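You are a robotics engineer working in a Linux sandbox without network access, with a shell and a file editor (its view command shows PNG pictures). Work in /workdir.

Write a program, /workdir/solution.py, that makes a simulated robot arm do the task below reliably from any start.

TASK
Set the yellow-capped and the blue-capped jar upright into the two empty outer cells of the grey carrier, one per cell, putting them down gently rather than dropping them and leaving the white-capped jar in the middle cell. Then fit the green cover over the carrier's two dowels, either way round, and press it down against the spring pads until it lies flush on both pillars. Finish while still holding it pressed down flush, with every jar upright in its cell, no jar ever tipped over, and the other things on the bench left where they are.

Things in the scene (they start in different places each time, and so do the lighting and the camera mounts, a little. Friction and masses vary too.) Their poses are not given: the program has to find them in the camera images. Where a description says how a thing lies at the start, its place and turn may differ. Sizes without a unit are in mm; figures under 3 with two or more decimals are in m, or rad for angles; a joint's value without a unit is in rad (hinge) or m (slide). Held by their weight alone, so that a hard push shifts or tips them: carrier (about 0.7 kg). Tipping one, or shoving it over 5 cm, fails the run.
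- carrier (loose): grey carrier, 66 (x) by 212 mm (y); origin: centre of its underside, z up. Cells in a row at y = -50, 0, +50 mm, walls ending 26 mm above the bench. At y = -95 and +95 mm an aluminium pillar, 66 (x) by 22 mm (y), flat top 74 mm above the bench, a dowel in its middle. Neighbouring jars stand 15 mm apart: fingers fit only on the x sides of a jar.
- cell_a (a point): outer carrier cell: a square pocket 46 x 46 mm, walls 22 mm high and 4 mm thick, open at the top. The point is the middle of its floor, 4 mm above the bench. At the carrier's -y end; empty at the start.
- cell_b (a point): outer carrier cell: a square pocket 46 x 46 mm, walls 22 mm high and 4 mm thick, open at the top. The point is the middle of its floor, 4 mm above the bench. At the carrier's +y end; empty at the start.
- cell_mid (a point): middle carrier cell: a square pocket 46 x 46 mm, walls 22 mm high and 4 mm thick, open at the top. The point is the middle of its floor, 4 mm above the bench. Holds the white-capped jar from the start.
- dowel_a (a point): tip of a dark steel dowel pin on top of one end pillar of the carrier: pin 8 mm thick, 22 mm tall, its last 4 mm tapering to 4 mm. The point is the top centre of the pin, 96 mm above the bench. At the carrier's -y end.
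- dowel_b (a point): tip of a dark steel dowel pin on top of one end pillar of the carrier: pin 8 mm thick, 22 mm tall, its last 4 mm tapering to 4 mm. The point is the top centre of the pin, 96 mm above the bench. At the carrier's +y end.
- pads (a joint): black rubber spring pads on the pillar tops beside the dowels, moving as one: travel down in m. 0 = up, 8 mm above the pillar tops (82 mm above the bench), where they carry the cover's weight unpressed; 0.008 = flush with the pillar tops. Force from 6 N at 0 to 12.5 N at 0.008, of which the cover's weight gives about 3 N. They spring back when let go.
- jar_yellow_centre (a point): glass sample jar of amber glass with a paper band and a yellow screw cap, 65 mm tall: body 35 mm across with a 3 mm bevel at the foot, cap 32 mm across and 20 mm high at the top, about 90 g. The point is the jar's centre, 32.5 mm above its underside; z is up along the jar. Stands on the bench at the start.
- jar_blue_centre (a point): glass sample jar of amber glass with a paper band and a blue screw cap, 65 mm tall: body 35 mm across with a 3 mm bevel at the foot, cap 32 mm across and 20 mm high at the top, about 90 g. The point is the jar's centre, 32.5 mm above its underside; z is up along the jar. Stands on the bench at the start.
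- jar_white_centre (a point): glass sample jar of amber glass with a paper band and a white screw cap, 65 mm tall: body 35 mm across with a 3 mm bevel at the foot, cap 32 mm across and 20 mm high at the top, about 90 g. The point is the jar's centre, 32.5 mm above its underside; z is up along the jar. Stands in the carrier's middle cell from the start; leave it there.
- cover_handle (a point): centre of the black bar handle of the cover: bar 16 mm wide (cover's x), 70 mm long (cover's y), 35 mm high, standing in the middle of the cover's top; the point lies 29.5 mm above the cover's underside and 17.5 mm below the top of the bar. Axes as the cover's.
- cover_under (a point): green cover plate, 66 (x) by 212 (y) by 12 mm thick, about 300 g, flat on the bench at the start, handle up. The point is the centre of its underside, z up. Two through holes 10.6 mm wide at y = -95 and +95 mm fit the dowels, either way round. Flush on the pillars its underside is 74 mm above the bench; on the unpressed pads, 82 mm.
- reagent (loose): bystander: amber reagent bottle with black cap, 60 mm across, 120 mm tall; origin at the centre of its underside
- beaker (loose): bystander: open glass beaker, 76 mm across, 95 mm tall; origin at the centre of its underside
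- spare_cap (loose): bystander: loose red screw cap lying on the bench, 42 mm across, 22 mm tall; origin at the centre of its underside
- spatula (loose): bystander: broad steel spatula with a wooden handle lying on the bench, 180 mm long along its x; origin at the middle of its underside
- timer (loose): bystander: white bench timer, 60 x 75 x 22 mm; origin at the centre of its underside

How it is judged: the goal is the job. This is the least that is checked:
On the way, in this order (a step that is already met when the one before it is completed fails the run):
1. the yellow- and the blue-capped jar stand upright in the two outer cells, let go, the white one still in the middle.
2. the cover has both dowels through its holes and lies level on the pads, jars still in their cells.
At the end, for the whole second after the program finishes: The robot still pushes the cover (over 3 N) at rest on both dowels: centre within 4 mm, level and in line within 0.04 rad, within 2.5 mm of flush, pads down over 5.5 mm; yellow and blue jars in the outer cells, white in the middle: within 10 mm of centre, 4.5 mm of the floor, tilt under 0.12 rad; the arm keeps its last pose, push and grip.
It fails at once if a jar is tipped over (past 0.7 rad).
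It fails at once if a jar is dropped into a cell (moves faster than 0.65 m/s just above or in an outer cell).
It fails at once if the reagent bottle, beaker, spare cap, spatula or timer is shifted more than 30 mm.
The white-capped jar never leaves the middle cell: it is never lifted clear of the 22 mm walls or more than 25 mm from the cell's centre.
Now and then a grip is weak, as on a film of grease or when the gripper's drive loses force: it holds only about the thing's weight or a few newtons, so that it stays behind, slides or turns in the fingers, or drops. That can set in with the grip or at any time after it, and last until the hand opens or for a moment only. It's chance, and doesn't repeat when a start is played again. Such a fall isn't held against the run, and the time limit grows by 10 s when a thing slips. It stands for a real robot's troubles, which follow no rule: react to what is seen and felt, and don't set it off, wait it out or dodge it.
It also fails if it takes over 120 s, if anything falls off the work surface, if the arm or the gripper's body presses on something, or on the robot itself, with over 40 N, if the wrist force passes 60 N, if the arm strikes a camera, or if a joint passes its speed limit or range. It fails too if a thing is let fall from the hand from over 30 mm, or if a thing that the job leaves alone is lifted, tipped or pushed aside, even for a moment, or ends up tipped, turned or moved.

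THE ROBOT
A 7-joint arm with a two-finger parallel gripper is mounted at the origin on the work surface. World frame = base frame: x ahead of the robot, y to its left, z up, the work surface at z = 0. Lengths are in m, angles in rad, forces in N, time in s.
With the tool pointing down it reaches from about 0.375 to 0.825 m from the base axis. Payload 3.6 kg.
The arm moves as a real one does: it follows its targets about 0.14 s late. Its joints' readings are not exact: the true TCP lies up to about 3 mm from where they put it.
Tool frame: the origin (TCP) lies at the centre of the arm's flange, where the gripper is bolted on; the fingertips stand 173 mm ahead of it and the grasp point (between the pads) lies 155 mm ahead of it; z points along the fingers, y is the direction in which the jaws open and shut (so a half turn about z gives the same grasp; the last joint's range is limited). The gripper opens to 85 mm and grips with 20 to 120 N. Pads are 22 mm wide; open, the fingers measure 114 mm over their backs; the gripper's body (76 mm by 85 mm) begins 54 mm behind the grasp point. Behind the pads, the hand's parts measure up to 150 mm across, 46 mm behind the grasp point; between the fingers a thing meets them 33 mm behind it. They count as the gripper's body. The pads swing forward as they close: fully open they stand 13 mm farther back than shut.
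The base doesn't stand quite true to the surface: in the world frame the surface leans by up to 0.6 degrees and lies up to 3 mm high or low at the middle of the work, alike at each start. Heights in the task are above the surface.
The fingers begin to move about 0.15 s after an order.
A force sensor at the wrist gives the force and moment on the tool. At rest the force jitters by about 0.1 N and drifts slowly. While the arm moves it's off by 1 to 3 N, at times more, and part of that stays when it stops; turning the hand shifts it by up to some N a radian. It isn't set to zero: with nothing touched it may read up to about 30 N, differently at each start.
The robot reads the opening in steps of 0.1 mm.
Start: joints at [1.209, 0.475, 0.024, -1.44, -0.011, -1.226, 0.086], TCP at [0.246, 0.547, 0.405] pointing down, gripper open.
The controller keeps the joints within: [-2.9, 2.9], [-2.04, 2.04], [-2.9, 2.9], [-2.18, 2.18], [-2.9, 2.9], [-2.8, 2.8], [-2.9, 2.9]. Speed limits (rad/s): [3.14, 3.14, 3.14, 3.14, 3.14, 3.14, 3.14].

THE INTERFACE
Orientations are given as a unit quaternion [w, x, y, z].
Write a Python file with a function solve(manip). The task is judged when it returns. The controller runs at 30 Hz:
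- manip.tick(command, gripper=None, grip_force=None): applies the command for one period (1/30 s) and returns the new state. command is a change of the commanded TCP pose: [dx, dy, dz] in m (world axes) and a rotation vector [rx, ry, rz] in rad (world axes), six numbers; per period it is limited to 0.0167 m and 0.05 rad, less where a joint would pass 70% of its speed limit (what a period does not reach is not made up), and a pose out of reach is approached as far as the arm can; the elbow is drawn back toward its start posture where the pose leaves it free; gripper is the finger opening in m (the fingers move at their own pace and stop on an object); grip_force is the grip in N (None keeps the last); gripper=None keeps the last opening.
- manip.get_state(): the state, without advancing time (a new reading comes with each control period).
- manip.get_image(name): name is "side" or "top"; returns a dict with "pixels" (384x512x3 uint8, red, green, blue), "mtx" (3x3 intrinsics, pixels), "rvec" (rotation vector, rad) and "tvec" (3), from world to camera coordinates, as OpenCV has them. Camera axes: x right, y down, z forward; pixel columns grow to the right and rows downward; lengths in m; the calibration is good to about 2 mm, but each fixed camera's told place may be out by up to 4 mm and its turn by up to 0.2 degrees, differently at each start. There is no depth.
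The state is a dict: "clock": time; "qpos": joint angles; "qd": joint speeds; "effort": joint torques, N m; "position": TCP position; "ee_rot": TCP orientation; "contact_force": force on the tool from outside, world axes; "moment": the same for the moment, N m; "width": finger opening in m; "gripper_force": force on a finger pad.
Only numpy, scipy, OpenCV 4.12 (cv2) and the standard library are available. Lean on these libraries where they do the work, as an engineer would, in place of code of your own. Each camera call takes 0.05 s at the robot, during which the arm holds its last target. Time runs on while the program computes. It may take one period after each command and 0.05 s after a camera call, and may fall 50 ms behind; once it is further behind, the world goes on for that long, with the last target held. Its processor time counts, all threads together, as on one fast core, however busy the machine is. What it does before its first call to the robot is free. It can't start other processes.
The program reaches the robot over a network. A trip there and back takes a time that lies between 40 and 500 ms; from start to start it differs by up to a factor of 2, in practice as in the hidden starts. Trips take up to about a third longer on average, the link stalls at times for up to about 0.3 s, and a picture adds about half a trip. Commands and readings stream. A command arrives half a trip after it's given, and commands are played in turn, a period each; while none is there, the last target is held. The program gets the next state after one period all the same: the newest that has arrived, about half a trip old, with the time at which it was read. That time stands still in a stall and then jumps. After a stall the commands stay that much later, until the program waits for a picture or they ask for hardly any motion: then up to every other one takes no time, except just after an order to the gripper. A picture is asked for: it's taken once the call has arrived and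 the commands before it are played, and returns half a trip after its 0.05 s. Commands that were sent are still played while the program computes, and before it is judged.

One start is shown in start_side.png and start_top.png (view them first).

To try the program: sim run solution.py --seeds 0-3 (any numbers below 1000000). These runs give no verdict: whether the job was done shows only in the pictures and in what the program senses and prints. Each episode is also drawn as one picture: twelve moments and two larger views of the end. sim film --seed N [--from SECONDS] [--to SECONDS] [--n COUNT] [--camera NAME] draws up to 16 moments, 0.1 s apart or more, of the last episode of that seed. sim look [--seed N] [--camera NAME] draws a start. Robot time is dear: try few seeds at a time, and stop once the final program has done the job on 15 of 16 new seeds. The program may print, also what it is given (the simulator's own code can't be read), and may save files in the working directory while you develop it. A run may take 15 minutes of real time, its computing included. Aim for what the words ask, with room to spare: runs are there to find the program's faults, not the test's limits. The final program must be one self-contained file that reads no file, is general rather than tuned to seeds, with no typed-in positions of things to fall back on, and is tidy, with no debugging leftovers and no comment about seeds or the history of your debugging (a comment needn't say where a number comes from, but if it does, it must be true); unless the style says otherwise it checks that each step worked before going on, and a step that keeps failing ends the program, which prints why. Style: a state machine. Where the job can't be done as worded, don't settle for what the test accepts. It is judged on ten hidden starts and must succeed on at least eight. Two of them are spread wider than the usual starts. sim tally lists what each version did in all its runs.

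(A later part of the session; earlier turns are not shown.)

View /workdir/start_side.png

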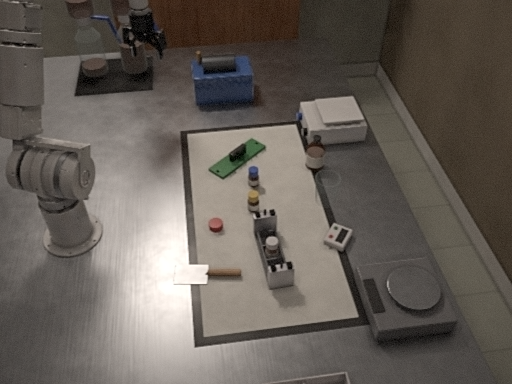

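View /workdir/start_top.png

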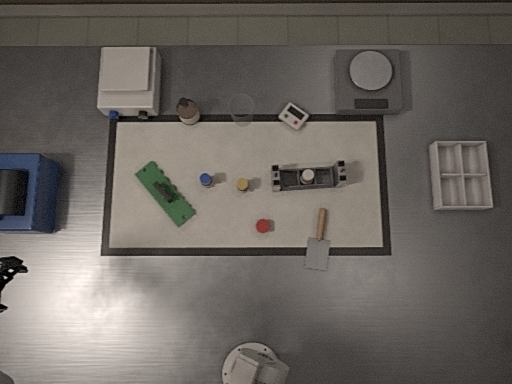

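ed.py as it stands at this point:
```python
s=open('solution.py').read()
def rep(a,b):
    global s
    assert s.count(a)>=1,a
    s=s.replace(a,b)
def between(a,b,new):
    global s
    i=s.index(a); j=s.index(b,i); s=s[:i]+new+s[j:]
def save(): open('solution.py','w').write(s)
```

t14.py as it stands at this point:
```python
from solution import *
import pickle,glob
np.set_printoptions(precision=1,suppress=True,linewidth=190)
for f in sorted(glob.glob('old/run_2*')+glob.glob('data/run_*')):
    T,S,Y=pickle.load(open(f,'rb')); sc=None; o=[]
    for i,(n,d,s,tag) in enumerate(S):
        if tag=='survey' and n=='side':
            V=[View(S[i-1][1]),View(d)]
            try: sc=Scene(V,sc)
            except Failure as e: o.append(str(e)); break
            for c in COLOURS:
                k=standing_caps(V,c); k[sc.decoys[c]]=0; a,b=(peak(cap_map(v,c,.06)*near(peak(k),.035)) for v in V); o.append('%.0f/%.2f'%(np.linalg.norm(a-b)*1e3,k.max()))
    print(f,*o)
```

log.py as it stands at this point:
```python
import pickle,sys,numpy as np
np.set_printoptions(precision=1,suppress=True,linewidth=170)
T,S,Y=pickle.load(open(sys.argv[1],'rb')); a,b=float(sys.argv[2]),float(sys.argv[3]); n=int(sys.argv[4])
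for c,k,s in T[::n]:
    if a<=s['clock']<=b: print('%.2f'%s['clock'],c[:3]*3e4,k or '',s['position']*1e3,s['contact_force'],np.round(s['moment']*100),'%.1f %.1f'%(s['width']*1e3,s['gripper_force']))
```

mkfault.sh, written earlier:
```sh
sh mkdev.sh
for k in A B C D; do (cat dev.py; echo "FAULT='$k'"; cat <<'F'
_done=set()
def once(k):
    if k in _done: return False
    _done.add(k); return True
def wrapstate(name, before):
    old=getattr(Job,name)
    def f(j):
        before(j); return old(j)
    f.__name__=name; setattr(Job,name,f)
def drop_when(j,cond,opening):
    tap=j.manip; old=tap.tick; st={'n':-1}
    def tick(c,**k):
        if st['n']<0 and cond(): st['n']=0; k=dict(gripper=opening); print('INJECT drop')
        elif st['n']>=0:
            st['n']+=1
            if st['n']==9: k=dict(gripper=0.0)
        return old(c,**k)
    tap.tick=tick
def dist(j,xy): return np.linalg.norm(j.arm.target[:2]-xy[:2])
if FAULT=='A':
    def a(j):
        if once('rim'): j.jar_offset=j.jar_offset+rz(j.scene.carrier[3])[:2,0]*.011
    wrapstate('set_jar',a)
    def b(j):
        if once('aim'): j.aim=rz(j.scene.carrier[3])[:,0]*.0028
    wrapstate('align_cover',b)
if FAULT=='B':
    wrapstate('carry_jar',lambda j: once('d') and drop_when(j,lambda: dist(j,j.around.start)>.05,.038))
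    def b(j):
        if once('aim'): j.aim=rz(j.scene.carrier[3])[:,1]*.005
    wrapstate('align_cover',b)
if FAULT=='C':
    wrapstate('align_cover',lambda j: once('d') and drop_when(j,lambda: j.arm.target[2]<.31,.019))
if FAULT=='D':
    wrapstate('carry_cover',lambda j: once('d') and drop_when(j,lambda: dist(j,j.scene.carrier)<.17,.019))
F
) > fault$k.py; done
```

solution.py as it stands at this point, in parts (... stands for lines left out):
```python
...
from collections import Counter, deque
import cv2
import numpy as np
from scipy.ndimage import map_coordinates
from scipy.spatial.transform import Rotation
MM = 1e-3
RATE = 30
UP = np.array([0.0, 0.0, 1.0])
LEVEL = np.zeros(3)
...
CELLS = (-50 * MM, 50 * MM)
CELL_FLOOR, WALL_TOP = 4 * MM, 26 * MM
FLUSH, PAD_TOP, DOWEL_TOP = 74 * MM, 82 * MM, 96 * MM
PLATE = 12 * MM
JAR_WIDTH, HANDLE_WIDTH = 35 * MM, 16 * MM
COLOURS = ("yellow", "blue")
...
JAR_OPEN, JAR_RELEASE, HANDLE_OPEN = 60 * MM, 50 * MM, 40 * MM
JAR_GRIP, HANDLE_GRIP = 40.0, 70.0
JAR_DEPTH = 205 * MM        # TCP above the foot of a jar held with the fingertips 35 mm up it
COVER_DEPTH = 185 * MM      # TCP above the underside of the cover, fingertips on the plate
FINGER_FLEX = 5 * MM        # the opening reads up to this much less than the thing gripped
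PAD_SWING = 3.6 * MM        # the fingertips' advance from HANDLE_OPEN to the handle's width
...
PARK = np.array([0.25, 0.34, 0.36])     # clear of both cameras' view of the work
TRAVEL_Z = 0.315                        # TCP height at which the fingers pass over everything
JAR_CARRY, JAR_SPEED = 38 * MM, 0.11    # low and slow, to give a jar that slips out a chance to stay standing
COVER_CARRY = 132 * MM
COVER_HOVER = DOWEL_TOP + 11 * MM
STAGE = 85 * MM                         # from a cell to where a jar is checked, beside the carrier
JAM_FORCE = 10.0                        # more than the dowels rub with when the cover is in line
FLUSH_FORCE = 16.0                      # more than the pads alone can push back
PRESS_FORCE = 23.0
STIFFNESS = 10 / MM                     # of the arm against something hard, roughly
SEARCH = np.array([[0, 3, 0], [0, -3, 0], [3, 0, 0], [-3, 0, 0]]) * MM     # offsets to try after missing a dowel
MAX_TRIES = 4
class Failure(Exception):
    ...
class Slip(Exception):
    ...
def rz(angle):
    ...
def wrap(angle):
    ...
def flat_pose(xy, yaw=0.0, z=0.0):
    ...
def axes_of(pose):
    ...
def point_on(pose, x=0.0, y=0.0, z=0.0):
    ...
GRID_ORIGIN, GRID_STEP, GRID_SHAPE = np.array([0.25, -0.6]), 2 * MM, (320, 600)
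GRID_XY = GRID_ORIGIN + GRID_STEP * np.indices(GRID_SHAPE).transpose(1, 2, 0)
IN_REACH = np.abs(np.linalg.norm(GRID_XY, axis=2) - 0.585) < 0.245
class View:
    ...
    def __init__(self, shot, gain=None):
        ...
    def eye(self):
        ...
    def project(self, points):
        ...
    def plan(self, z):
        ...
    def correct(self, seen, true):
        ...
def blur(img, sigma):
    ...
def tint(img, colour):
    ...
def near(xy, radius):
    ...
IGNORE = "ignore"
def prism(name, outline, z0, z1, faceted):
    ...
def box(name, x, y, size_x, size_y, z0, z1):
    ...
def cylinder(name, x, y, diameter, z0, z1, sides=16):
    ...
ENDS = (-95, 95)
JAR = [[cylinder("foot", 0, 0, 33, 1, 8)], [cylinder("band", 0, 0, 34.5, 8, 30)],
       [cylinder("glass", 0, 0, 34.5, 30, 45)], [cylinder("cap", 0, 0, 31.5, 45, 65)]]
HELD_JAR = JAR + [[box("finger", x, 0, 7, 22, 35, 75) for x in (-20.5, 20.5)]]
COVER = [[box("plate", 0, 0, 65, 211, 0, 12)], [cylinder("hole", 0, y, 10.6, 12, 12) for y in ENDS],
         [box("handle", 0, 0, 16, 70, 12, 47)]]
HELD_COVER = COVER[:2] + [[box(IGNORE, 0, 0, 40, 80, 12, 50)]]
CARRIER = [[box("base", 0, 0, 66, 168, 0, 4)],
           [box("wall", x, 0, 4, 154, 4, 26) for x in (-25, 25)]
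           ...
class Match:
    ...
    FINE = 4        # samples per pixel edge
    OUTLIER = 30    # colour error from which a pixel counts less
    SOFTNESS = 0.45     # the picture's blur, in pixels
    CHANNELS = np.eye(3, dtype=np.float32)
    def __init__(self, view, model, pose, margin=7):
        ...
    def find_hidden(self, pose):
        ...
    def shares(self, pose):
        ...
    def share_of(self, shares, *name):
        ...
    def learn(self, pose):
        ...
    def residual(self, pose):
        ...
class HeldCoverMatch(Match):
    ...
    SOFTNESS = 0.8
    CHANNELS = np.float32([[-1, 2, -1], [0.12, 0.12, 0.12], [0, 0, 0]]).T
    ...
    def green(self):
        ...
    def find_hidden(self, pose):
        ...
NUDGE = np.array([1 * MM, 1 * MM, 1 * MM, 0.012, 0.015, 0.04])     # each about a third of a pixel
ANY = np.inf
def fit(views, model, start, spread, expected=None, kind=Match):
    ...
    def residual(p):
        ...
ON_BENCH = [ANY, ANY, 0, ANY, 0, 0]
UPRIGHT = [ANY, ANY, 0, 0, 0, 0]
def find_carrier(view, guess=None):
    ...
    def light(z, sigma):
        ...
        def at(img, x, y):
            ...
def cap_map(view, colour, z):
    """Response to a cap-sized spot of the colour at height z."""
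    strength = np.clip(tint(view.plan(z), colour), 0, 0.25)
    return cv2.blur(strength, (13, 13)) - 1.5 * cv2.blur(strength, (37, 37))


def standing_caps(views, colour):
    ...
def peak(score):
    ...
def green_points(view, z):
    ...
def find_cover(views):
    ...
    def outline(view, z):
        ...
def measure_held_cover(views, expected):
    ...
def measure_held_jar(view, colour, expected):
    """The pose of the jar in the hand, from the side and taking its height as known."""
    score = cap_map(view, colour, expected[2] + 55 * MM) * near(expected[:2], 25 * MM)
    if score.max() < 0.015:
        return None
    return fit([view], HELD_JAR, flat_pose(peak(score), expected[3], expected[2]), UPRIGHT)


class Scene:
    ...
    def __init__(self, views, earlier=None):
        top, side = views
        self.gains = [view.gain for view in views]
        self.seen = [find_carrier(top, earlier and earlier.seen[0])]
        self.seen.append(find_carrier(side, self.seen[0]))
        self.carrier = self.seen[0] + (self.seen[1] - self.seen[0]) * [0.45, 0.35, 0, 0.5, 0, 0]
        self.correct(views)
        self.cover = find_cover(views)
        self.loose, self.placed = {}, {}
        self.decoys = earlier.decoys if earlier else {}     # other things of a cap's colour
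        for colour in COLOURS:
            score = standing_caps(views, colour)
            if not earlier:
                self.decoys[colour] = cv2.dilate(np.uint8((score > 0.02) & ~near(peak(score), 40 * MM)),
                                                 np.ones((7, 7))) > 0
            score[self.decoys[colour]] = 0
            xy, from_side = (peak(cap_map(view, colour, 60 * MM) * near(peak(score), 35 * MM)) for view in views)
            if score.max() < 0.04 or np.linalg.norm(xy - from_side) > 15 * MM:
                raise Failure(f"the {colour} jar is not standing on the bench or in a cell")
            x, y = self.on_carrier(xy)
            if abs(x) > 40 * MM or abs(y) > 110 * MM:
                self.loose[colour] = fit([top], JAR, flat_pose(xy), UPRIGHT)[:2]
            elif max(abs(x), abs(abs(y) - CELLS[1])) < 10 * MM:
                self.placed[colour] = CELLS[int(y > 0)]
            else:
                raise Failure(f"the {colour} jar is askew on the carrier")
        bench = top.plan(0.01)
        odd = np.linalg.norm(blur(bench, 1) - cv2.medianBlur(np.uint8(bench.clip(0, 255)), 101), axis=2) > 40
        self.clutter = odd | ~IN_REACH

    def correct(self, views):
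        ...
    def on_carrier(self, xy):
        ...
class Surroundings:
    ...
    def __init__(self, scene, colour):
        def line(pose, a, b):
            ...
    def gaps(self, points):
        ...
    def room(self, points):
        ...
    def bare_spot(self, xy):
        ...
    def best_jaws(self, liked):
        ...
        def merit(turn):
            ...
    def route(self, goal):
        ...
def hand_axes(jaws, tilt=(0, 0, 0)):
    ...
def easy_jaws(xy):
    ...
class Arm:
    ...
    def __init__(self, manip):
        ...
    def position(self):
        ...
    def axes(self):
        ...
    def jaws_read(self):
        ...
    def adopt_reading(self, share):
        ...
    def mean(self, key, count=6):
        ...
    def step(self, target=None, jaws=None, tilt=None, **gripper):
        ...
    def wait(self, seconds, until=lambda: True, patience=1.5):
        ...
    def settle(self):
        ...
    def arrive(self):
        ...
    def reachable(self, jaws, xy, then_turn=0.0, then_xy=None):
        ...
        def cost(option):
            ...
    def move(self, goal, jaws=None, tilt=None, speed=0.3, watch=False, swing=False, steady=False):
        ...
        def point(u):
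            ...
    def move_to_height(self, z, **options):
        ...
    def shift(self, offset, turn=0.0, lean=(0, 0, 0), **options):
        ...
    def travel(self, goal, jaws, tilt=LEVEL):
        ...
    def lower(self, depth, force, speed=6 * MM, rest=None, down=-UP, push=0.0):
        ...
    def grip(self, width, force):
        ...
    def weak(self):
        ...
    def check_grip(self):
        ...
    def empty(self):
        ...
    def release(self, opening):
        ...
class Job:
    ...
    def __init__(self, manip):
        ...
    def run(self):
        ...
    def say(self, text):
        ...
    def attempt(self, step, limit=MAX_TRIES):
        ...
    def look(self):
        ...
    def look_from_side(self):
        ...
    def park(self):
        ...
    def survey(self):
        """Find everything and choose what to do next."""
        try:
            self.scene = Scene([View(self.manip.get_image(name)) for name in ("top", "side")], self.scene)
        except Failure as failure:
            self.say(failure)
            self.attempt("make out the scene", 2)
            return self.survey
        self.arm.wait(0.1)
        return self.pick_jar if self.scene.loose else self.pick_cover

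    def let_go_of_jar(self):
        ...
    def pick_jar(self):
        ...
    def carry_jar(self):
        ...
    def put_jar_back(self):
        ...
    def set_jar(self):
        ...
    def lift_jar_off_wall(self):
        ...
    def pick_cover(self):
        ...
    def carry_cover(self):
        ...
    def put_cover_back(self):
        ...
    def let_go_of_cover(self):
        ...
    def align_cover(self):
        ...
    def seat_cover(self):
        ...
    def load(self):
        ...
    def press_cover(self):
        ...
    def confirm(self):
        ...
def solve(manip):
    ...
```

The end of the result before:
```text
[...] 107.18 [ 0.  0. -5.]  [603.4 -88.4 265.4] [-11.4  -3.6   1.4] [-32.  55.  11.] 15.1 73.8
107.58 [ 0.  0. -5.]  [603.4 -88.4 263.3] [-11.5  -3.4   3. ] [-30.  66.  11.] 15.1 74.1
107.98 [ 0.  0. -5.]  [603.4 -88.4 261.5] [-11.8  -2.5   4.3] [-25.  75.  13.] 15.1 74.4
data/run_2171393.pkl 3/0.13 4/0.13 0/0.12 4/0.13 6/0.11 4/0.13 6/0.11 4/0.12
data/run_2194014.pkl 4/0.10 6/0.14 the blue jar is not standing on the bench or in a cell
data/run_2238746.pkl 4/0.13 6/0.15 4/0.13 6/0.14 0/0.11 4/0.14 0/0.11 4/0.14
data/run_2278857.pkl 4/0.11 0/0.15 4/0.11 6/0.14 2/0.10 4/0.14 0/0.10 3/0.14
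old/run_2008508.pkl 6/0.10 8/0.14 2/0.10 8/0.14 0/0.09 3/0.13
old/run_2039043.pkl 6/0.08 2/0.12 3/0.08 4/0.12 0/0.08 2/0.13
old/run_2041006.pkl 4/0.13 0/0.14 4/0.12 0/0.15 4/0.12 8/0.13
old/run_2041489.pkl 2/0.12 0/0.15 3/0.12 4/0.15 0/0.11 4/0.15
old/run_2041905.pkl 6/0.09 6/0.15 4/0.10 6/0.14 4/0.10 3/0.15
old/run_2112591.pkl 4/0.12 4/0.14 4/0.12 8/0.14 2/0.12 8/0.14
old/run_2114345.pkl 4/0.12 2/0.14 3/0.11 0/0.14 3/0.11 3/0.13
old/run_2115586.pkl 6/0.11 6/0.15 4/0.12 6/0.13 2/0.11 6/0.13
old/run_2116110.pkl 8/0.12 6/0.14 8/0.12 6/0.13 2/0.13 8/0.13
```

```bash
cd /workdir; python3 - <<'E'
from ed import *
rep("    return cv2.blur(strength, (13, 13)) - 1.5 * cv2.blur(strength, (37, 37))","    return blur(cv2.blur(strength, (13, 13)), 2.5) - 1.5 * cv2.blur(strength, (37, 37))")
rep("score.max() < 0.04 or","score.max() < 0.03 or")
rep("score.max() < 0.015","score.max() < 0.01")
rep('''            self.say(failure)
            self.attempt("make out the scene", 2)
            return self.survey
''','''            self.tries["look again"] += 1
            if self.tries["look again"] > 2:
                raise
            self.say(f"looking again: {failure}")
            return self.survey
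''')
rep("abs(abs(y) - CELLS[1])) < 10 * MM","abs(abs(y) - CELLS[1])) < 11 * MM")
save()
E
OMP_NUM_THREADS=1 python3 t14.py
python3 - <<'E'
s=open('mkfault.sh').read()
s=s.replace("for k in A B C D","for k in E G").replace("st['n']==9","st['n']==(9 if opening>.03 else 22)")
s=s.replace("F\n) >","""if FAULT=='E':
    wrapstate('seat_cover',lambda j: once('d') and drop_when(j,lambda: True,.019))
    def e(j):
        if 'd' in _done and once('x'): j.arm.step(gripper=.03); j.arm.wait(.5); j.arm.shift([0,0,.03]); j.arm.step(gripper=0.); j.arm.wait(1.)
    _s=Job.seat_cover
    def seat(j):
        if once('lost'):
            j.arm.step(gripper=.025); j.arm.wait(.6); print('INJECT lost'); _done.add('d'); return j.let_go_of_cover
        return _s(j)
    Job.seat_cover=seat
if FAULT=='G':
    wrapstate('carry_cover',lambda j: once('d') and drop_when(j,lambda: dist(j,j.scene.carrier)<.05,.019))
F
) >""")
open('mkfault.sh','w').write(s)
E
sh mkfault.sh; mv data/run_* old/; sim run faultE.py --seeds 114 | tail -n +18; sim run faultG.py --seeds 111
```

```text
data/run_2171393.pkl 3/0.11 6/0.11 2/0.11 4/0.11 8/0.09 4/0.11 8/0.09 4/0.11
data/run_2194014.pkl 4/0.08 6/0.12 the blue jar is not standing on the bench or in a cell
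data/run_2238746.pkl 4/0.11 6/0.12 4/0.11 4/0.13 3/0.10 4/0.13 2/0.10 4/0.13
data/run_2278857.pkl 4/0.09 2/0.13 4/0.09 4/0.13 4/0.09 6/0.13 0/0.09 4/0.13
old/run_2008508.pkl 6/0.09 8/0.12 0/0.08 8/0.11 2/0.08 3/0.11
old/run_2039043.pkl 6/0.07 2/0.11 2/0.07 2/0.10 2/0.07 3/0.11
old/run_2041006.pkl 4/0.11 0/0.12 4/0.10 0/0.12 4/0.10 4/0.11
old/run_2041489.pkl 2/0.10 2/0.13 4/0.10 6/0.13 2/0.09 6/0.13
old/run_2041905.pkl 6/0.07 6/0.12 2/0.08 6/0.12 4/0.08 3/0.13
old/run_2112591.pkl 6/0.10 4/0.12 3/0.10 8/0.12 4/0.11 8/0.12
old/run_2114345.pkl 2/0.10 3/0.12 3/0.10 0/0.12 4/0.10 4/0.12
old/run_2115586.pkl 6/0.10 8/0.13 4/0.10 4/0.12 0/0.10 4/0.12
old/run_2116110.pkl 6/0.10 6/0.12 8/0.10 4/0.12 3/0.12 4/0.12
      46.9 s  survey
      48.1 s  pick_cover
      57.8 s  carry_cover
      62.6 s  align_cover
      63.5 s  cover seen [-0.4 -1.6 -0.6] mm off the hand, tilted by 0.001 rad
      66.5 s  cover seen [-0.2 -0.7 -2. ] mm off the hand, tilted by 0.001 rad
      67.2 s  seat
    INJECT lost
      67.9 s  let_go_of_cover
      73.2 s  pick_cover
      82.0 s  press_cover
      82.6 s  pressing with 1.9 N on levers of [ -8. -14.] mm
      89.5 s  pressing with 13.7 N on levers of [  8. -30.] mm
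      93.1 s  pressing with 13.4 N on levers of [  9. -31.] mm
      96.7 s  pressing with 13.5 N on levers of [ 11. -30.] mm
     100.3 s  pressing with 13.6 N on levers of [  9. -29.] mm
     103.9 s  pressing with 13.6 N on levers of [  9. -29.] mm
     107.5 s  pressing with 13.6 N on levers of [  9. -29.] mm
     110.5 s  confirm
     111.4 s  cover [ 1.9 -0.1  0.9] mm and [-0.  0.] rad from flush, 13.7 N
     111.4 s  press_cover
     112.0 s  pressing with 13.6 N on levers of [  9. -29.] mm
     115.6 s  pressing with 13.6 N on levers of [  8. -29.] mm
     119.2 s  pressing with 13.7 N on levers of [  9. -29.] mm
    data/run_2362336.pkl
seed 114 drawn, picture: /workdir/pics/film_35_114.png
1 run
seed 111: ran (77.47 s, 3.75 s of it while the program computed)
  peaks (forces smoothed over 0.04 s; joint_speed as a share of its limit): {'wrist_N': 15.18, 'joint_speed': 0.36}
  printed:
       0.0 s  survey
       1.3 s  pick_jar
       7.3 s  carry_jar
      15.8 s  jar seen [ 3.1 -0.1] mm off the hand
      15.8 s  set_jar
      23.5 s  jar stopped at 6.4 mm
      23.5 s  let_go_of_jar
      28.3 s  survey
      29.6 s  pick_jar
      35.6 s  carry_jar
      40.3 s  jar seen [ 2.9 -0.5] mm off the hand
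      40.3 s  set_jar
      48.0 s  jar stopped at 6.6 mm
      48.0 s  let_go_of_jar
      51.8 s  survey
      53.1 s  pick_cover
      61.9 s  carry_cover
    INJECT drop
      65.8 s  slip: the opening has gone to 18.5 mm
      65.8 s  put_cover_back
      69.0 s  let_go_of_cover
      72.2 s  survey
      72.2 s  looking again: the blue jar is askew on the carrier
      72.2 s  survey
      72.2 s  looking again: the blue jar is askew on the carrier
      72.2 s  survey
      72.2 s  giving up: the blue jar is askew on the carrier
    data/run_2396913.pkl
seed 111 drawn, picture: /workdir/pics/film_36_111.png
1 run
```

```bash
cd /workdir; python3 log.py data/run_2362336.pkl 79 94 8; python3 log.py data/run_2396913.pkl 65.2 70 4; python3 - <<'E'
from solution import *
import pickle
T,S,Y=pickle.load(open('data/run_2396913.pkl','rb')); o=[]
print([(s[0],s[3],round(s[2]['clock'],1)) for s in S]); print(Y[-8:])
I=[i for i,s in enumerate(S) if s[0]=='side' and s[3]=='survey']
for i in I[2:4]: o.append(np.hstack([S[i-1][1]['pixels'][110:290,200:460],S[i][1]['pixels'][190:370,130:390]]))
cv2.imwrite('pics/a.png',cv2.resize(np.vstack(o),None,fx=3,fy=3,interpolation=cv2.INTER_CUBIC)[...,::-1])
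E
```

View /workdir/pics/a.png

```text
79.03 [-0.2 -0.  -6. ]  [ 617.8 -238.3  268.8] [2.  2.9 3.4] [-15.   6.   3.] 40.0 0.0
79.29 [-0.2 -0.  -6. ]  [ 617.8 -238.3  267.2] [1.9 2.8 3.1] [-16.   6.   3.] 40.0 0.0
79.56 [-0.2 -0.  -6. ]  [ 617.7 -238.4  265.7] [1.4 3.  5.1] [-10.   7.   4.] 40.0 1.0
79.83 [ 1.8  0.6 71.6]  [ 617.7 -238.3  264.4] [1.4 2.8 6.5] [-7.  6.  4.] 40.0 1.6
80.09 [0. 0. 0.]  [ 617.7 -238.4  263. ] [1.3 3.2 7.3] [-6.  4.  4.] 40.0 2.0
80.36 [0. 0. 0.]  [ 617.4 -238.3  264.1] [5.  1.8 6.6] [-28. -60.   2.] 40.0 1.5
80.62 [0. 0. 0.]  [ 617.  -238.1  266.1] [1.8 2.7 3.3] [-16.   5.   3.] 40.0 0.0
80.89 [0. 0. 0.]  [ 617.4 -238.2  267.6] [1.5 2.6 3.4] [-15.   5.   3.] 40.0 0.0
81.16 [0. 0. 0.] {'gripper': 0.0, 'grip_force': 70.0} [ 617.6 -238.3  268.1] [1.4 2.5 3.5] [-16.   5.   3.] 40.0 0.0
81.42 [0. 0. 0.]  [ 617.6 -238.3  268.2] [1.4 2.5 3.4] [-15.   4.   2.] 40.0 0.0
81.69 [0. 0. 0.]  [ 617.6 -238.4  268.4] [1.1 3.3 5.7] [-12.   4.   5.] 15.1 69.8
81.96 [0. 0. 0.]  [ 617.6 -238.3  268.6] [1.2 2.9 5.7] [-15.   4.  12.] 15.1 70.0
82.22 [0. 0. 0.]  [ 617.6 -238.3  268.6] [-0.6  3.2  5.3] [-3. 35. 21.] 15.1 70.1
82.49 [0. 0. 0.]  [ 617.7 -238.4  268.5] [-1.   3.4  5.2] [-0. 48. 14.] 15.1 70.1
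82.76 [ 0.  0. -4.]  [ 617.7 -238.4  268.5] [-1.6  3.7  5.6] [ 5. 64. 15.] 15.1 70.1
83.03 [ 0.  0. -4.]  [ 617.8 -238.3  268.5] [-2.   4.   5.4] [12. 72. 11.] 15.1 70.1
83.29 [ 0.   0.  -0.1]  [ 618.1 -238.4  268.5] [-2.2  3.8  5.3] [14. 69.  5.] 15.1 70.0
83.56 [ 0.  0. -4.]  [ 618.2 -238.5  268.1] [-2.   3.7  5.9] [15. 61.  7.] 15.1 70.0
83.83 [ 0.   0.  -2.2]  [ 618.3 -238.5  267.2] [-1.   3.5  6.7] [ 7. 45.  5.] 15.1 70.1
84.09 [ 0.  0. -4.]  [ 618.2 -238.5  266. ] [1.1 2.5 7.7] [-6. -1.  5.] 15.1 70.3
84.36 [ 0.  0. -4.]  [ 618.2 -238.5  264.9] [1.  2.6 8.4] [-5. -3.  4.] 15.1 70.4
84.62 [ 0.  0. -4.]  [ 618.2 -238.5  263.9] [0.8 3.  9.7] [-3. -1.  4.] 15.1 70.5
84.89 [ 0.  0. -4.]  [ 618.2 -238.5  263. ] [1.  2.7 9.8] [-0. -1.  5.] 15.1 70.6
85.16 [ 0.   0.  -3.3]  [ 618.2 -238.5  262. ] [ 1.   2.8 10.7] [ 1. -3.  4.] 15.1 70.7
85.42 [ 0.  0. -3.]  [ 618.2 -238.5  261.2] [ 1.   3.  11.5] [ 2. -4.  5.] 15.1 70.8
85.69 [ 0.   0.  -0.7]  [ 618.2 -238.5  260.6] [ 0.8  2.9 13.4] [ 7. -7.  4.] 15.1 71.0
85.96 [0. 0. 0.]  [ 618.2 -238.4  260.6] [-0.4  3.5 16.6] [21.  5.  4.] 15.1 71.5
86.22 [ 0.   0.  -0.1]  [ 618.2 -238.4  260.6] [-0.8  3.9 17.2] [25. 13.  4.] 15.1 71.6
86.49 [ 0.  0. -0.]  [ 618.2 -238.4  260.6] [-0.6  3.8 16.9] [26. 12.  3.] 15.1 71.6
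86.76 [0. 0. 0.]  [ 618.2 -238.4  260.6] [-0.8  3.8 17.1] [26. 12.  3.] 15.1 71.6
87.03 [0. 0. 0.]  [ 618.2 -238.4  260.6] [-0.7  3.9 17.2] [26. 10.  3.] 15.1 71.6
87.29 [0. 0. 0.]  [ 618.2 -238.4  260.6] [-0.8  3.6 17.1] [26.  9.  2.] 15.1 71.6
87.56 [0. 0. 0.]  [ 618.2 -238.4  260.6] [-0.4  3.6 17. ] [26.  9.  2.] 15.1 71.6
87.83 [0. 0. 0.]  [ 618.2 -238.4  260.6] [-0.6  3.9 17.2] [27.  8.  2.] 15.1 71.6
88.09 [0. 0. 0.]  [ 618.2 -238.4  260.6] [-0.4  3.8 16.9] [27.  7.  2.] 15.1 71.6
88.36 [0. 0. 0.]  [ 618.2 -238.4  260.6] [-0.5  3.9 17.1] [27.  6.  1.] 15.1 71.6
88.62 [ 0.  0. -0.]  [ 618.2 -238.4  260.6] [-0.5  3.9 17.1] [27.  6.  1.] 15.1 71.6
88.89 [0. 0. 0.]  [ 618.2 -238.4  260.6] [-0.7  3.6 17.2] [27.  5.  2.] 15.1 71.6
89.16 [0. 0. 0.]  [ 618.2 -238.4  260.6] [-0.2  3.9 17.1] [27.  4.  2.] 15.1 71.6
89.42 [0. 0. 0.]  [ 618.2 -238.4  260.6] [-0.7  3.8 17.3] [30. 10.  1.] 15.1 71.6
89.69 [0. 0. 0.]  [ 618.2 -238.4  260.6] [-0.6  4.  17.2] [30. 10.  1.] 15.1 71.6
89.96 [0. 0. 0.]  [ 618.2 -238.4  260.6] [-0.8  4.1 17.4] [29. 10.  2.] 15.1 71.6
90.22 [0. 0. 0.]  [ 618.2 -238.4  260.6] [-0.5  3.9 17.5] [30.  9.  1.] 15.1 71.6
90.49 [0. 0. 0.]  [ 618.2 -238.4  260.6] [-0.7  3.8 17. ] [30.  9.  1.] 15.1 71.6
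90.76 [0. 0. 0.]  [ 618.2 -238.4  260.6] [-0.6  3.9 17.3] [29.  8.  1.] 15.1 71.6
91.03 [0. 0. 0.]  [ 618.2 -238.4  260.6] [-0.6  3.6 17.2] [29.  8.  1.] 15.1 71.6
91.29 [0. 0. 0.]  [ 618.2 -238.4  260.6] [-0.5  3.9 17.2] [29.  8.  1.] 15.1 71.6
91.56 [0. 0. 0.]  [ 618.2 -238.4  260.6] [-0.5  3.9 17. ] [29.  7.  1.] 15.1 71.6
91.83 [0. 0. 0.]  [ 618.2 -238.4  260.6] [-0.5  4.  17.2] [30.  7.  0.] 15.1 71.6
92.09 [0. 0. 0.]  [ 618.2 -238.4  260.6] [-0.5  3.9 17.2] [30.  7.  1.] 15.1 71.6
92.36 [0. 0. 0.]  [ 618.2 -238.4  260.6] [-0.7  3.8 17.1] [29.  7.  1.] 15.1 71.6
92.62 [0. 0. 0.]  [ 618.2 -238.4  260.6] [-0.3  4.  16.8] [30.  7.  0.] 15.1 71.6
92.89 [0. 0. 0.]  [ 618.2 -238.4  260.6] [-0.3  3.9 17.1] [30.  7.  1.] 15.1 71.6
93.16 [0. 0. 0.]  [ 618.2 -238.4  260.6] [-0.3  3.8 17.1] [29.  7.  0.] 15.1 71.6
93.42 [0. 0. 0.]  [ 618.2 -238.4  260.6] [-0.3  3.9 17.2] [29.  7.  1.] 15.1 71.6
93.69 [0. 0. 0.]  [ 618.2 -238.4  260.6] [-0.4  3.7 17.1] [29.  7.  1.] 15.1 71.6
93.96 [0. 0. 0.]  [ 618.2 -238.4  260.6] [-0.4  3.9 17.2] [29.  7.  1.] 15.1 71.6
65.22 [ -39.2 -214.7    0. ]  [ 498.9 -179.4  319.4] [ 8.1 -7.5 -2.3] [14. 11. -1.] 15.1 68.6
65.35 [ -33.7 -184.7    0. ]  [ 492.5 -213.5  319.7] [ 6.9 -6.3 -2.1] [ 9. 13. -2.] 15.1 68.6
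65.48 [ -27.3 -149.5    0. ]  [ 486.5 -245.   319.7] [ 7.4 -7.  -2.6] [ 9. 13. -1.] 15.1 68.6
65.62 [ -19.9 -109.3    0. ]  [ 481.1 -273.2  319.8] [ 6.9 -7.5 -1.9] [ 8. 13. -1.] 15.1 68.6
65.75 [-11.7 -63.9   0. ]  [ 476.6 -297.4  320. ] [ 5.4 -7.3  1.4] [10. 13. -2.] 18.5 0.0
65.88 [0. 0. 0.]  [ 473.  -317.   320.4] [ 7.2 -8.6  1.5] [10. 13. -2.] 19.0 0.0
66.02 [0. 0. 0.]  [ 470.2 -331.   320.4] [ 6.7 -7.5  0. ] [ 8. 13. -2.] 19.0 0.0
66.15 [0. 0. 0.]  [ 470.3 -335.7  319.5] [ 7.4 -7.4  1.4] [12. 12. -3.] 19.0 0.0
66.28 [ 2.5 13.6  0. ]  [ 471.1 -336.4  318.3] [ 7.3 -6.6  1.3] [10. 13. -2.] 19.0 0.0
66.42 [11.8 64.9  0. ]  [ 471.5 -336.2  317.5] [ 7.2 -7.   0.9] [11. 12. -2.] 19.0 0.0
66.55 [ 20.2 110.8   0. ]  [ 471.9 -335.7  317.2] [ 7.5 -7.2  1.1] [10. 13. -2.] 4.5 0.0
66.68 [ 27.6 151.6   0. ]  [ 473.3 -333.   317.3] [ 7.2 -7.2  1.7] [10. 13. -2.] 0.0 0.0
66.82 [ 34.1 187.    0. ]  [ 475.9 -324.1  315.4] [ 7.7 -7.1  1.6] [10. 13. -2.] 0.0 0.0
66.95 [ 39.6 217.2   0. ]  [ 478.7 -308.8  315.3] [ 7.8 -7.   0.7] [ 9. 13. -2.] 0.0 0.0
67.08 [ 44.2 242.2   0. ]  [ 482.5 -288.3  315.4] [ 7.5 -6.9  0.7] [10. 12. -2.] 0.0 0.0
67.22 [ 47.8 261.9   0. ]  [ 487.3 -263.1  315.5] [ 6.3 -7.8  1. ] [11. 12. -2.] 0.0 0.0
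67.35 [ 50.4 276.3   0. ]  [ 492.7 -234.   315.6] [ 8.6 -8.3  1.5] [12. 13. -1.] 0.0 0.0
67.48 [ 52.1 285.5   0. ]  [ 498.7 -201.5  315.6] [ 7.2 -7.1  0. ] [12. 13. -1.] 0.0 0.0
67.62 [ 52.8 289.5   0. ]  [ 505.2 -166.4  315.7] [ 6.5 -7.9  0.3] [11. 13. -0.] 0.0 0.0
67.75 [ 52.6 288.2   0. ]  [ 511.9 -129.5  315.7] [ 7.7 -7.7  1.1] [12. 12.  0.] 0.0 0.0
67.88 [ 51.4 281.6   0. ]  [518.7 -91.4 315.9] [ 7.8 -7.4  0.3] [12. 12.  0.] 0.0 0.0
68.02 [ 49.2 269.8   0. ]  [523.7 -52.8 316.5] [ 8.  -8.9  0.3] [13. 14.  0.] 0.0 0.0
68.15 [ 46.1 252.7   0. ]  [530.  -14.6 317.2] [ 8.9 -8.5  2.1] [13. 12.  1.] 0.0 0.0
68.28 [ 42.  230.4   0. ]  [536.7  22.7 317.3] [ 7.3 -7.4  0.5] [13. 12.  1.] 0.0 0.0
68.42 [ 37.  202.8   0. ]  [543.2  58.4 317.3] [ 6.8 -7.7  1.2] [14. 13.  2.] 0.0 0.0
68.55 [ 31.  169.9   0. ]  [549.1  91.9 317.3] [ 6.9 -9.   1.3] [14. 12.  2.] 0.0 0.0
68.68 [ 24.  131.8   0. ]  [554.4 123.1 317.3] [ 8.  -9.2  1.3] [14. 12.  3.] 0.0 0.0
68.82 [16.1 88.5  0. ]  [558.5 151.8 317.2] [ 8.2 -8.9  0.8] [15. 12.  2.] 0.0 0.0
68.95 [ 7.3 39.9  0. ]  [562.1 175.  317.2] [ 6.9 -8.5  1.4] [15. 12.  3.] 0.0 0.0
69.08 [0. 0. 0.]  [565.1 191.5 317.3] [ 7.2 -8.5  1.3] [16. 13.  3.] 0.0 0.0
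69.22 [0. 0. 0.]  [567.1 202.6 317.3] [ 7.3 -8.1  0.7] [17. 13.  3.] 0.0 0.0
69.35 [0. 0. 0.]  [568.9 206.5 317.2] [ 7.6 -8.4  0.8] [14. 12.  3.] 0.0 0.0
69.48 [0. 0. 0.]  [569.6 206.8 317.1] [ 7.2 -8.1  1.3] [15. 13.  3.] 14.6 0.0
69.62 [0. 0. 0.]  [570.3 205.8 316.9] [ 6.8 -8.4  1.2] [14. 12.  3.] 34.6 0.0
69.75 [-81.9  64.7  10.7]  [571.3 204.1 316.8] [ 7.4 -8.   0.6] [14. 13.  3.] 40.0 0.0
69.88 [-173.7  128.7   22.6]  [572.4 201.8 316.6] [ 6.9 -8.6  0.9] [14. 13.  3.] 40.0 0.0
[('top', 'survey', 0.3), ('side', 'survey', 0.6), ('side', 'carry_jar', 15.7), ('top', 'survey', 28.6), ('side', 'survey', 29.0), ('side', 'carry_jar', 40.3), ('top', 'survey', 52.2), ('side', 'survey', 52.5), ('top', 'let_go_of_cover', 71.5), ('side', 'let_go_of_cover', 71.8), ('top', 'survey', 72.6), ('side', 'survey', 72.9), ('top', 'survey', 73.9), ('side', 'survey', 74.2), ('top', 'survey', 75.1), ('side', 'survey', 75.5)]
[(65.75, 'put_cover_back'), (69.0167, 'let_go_of_cover'), (72.225, 'survey'), (72.225, 'looking again: the blue jar is askew on the carrier'), (72.225, 'survey'), (72.225, 'looking again: the blue jar is askew on the carrier'), (72.225, 'survey'), (72.225, 'giving up: the blue jar is askew on the carrier')]
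```

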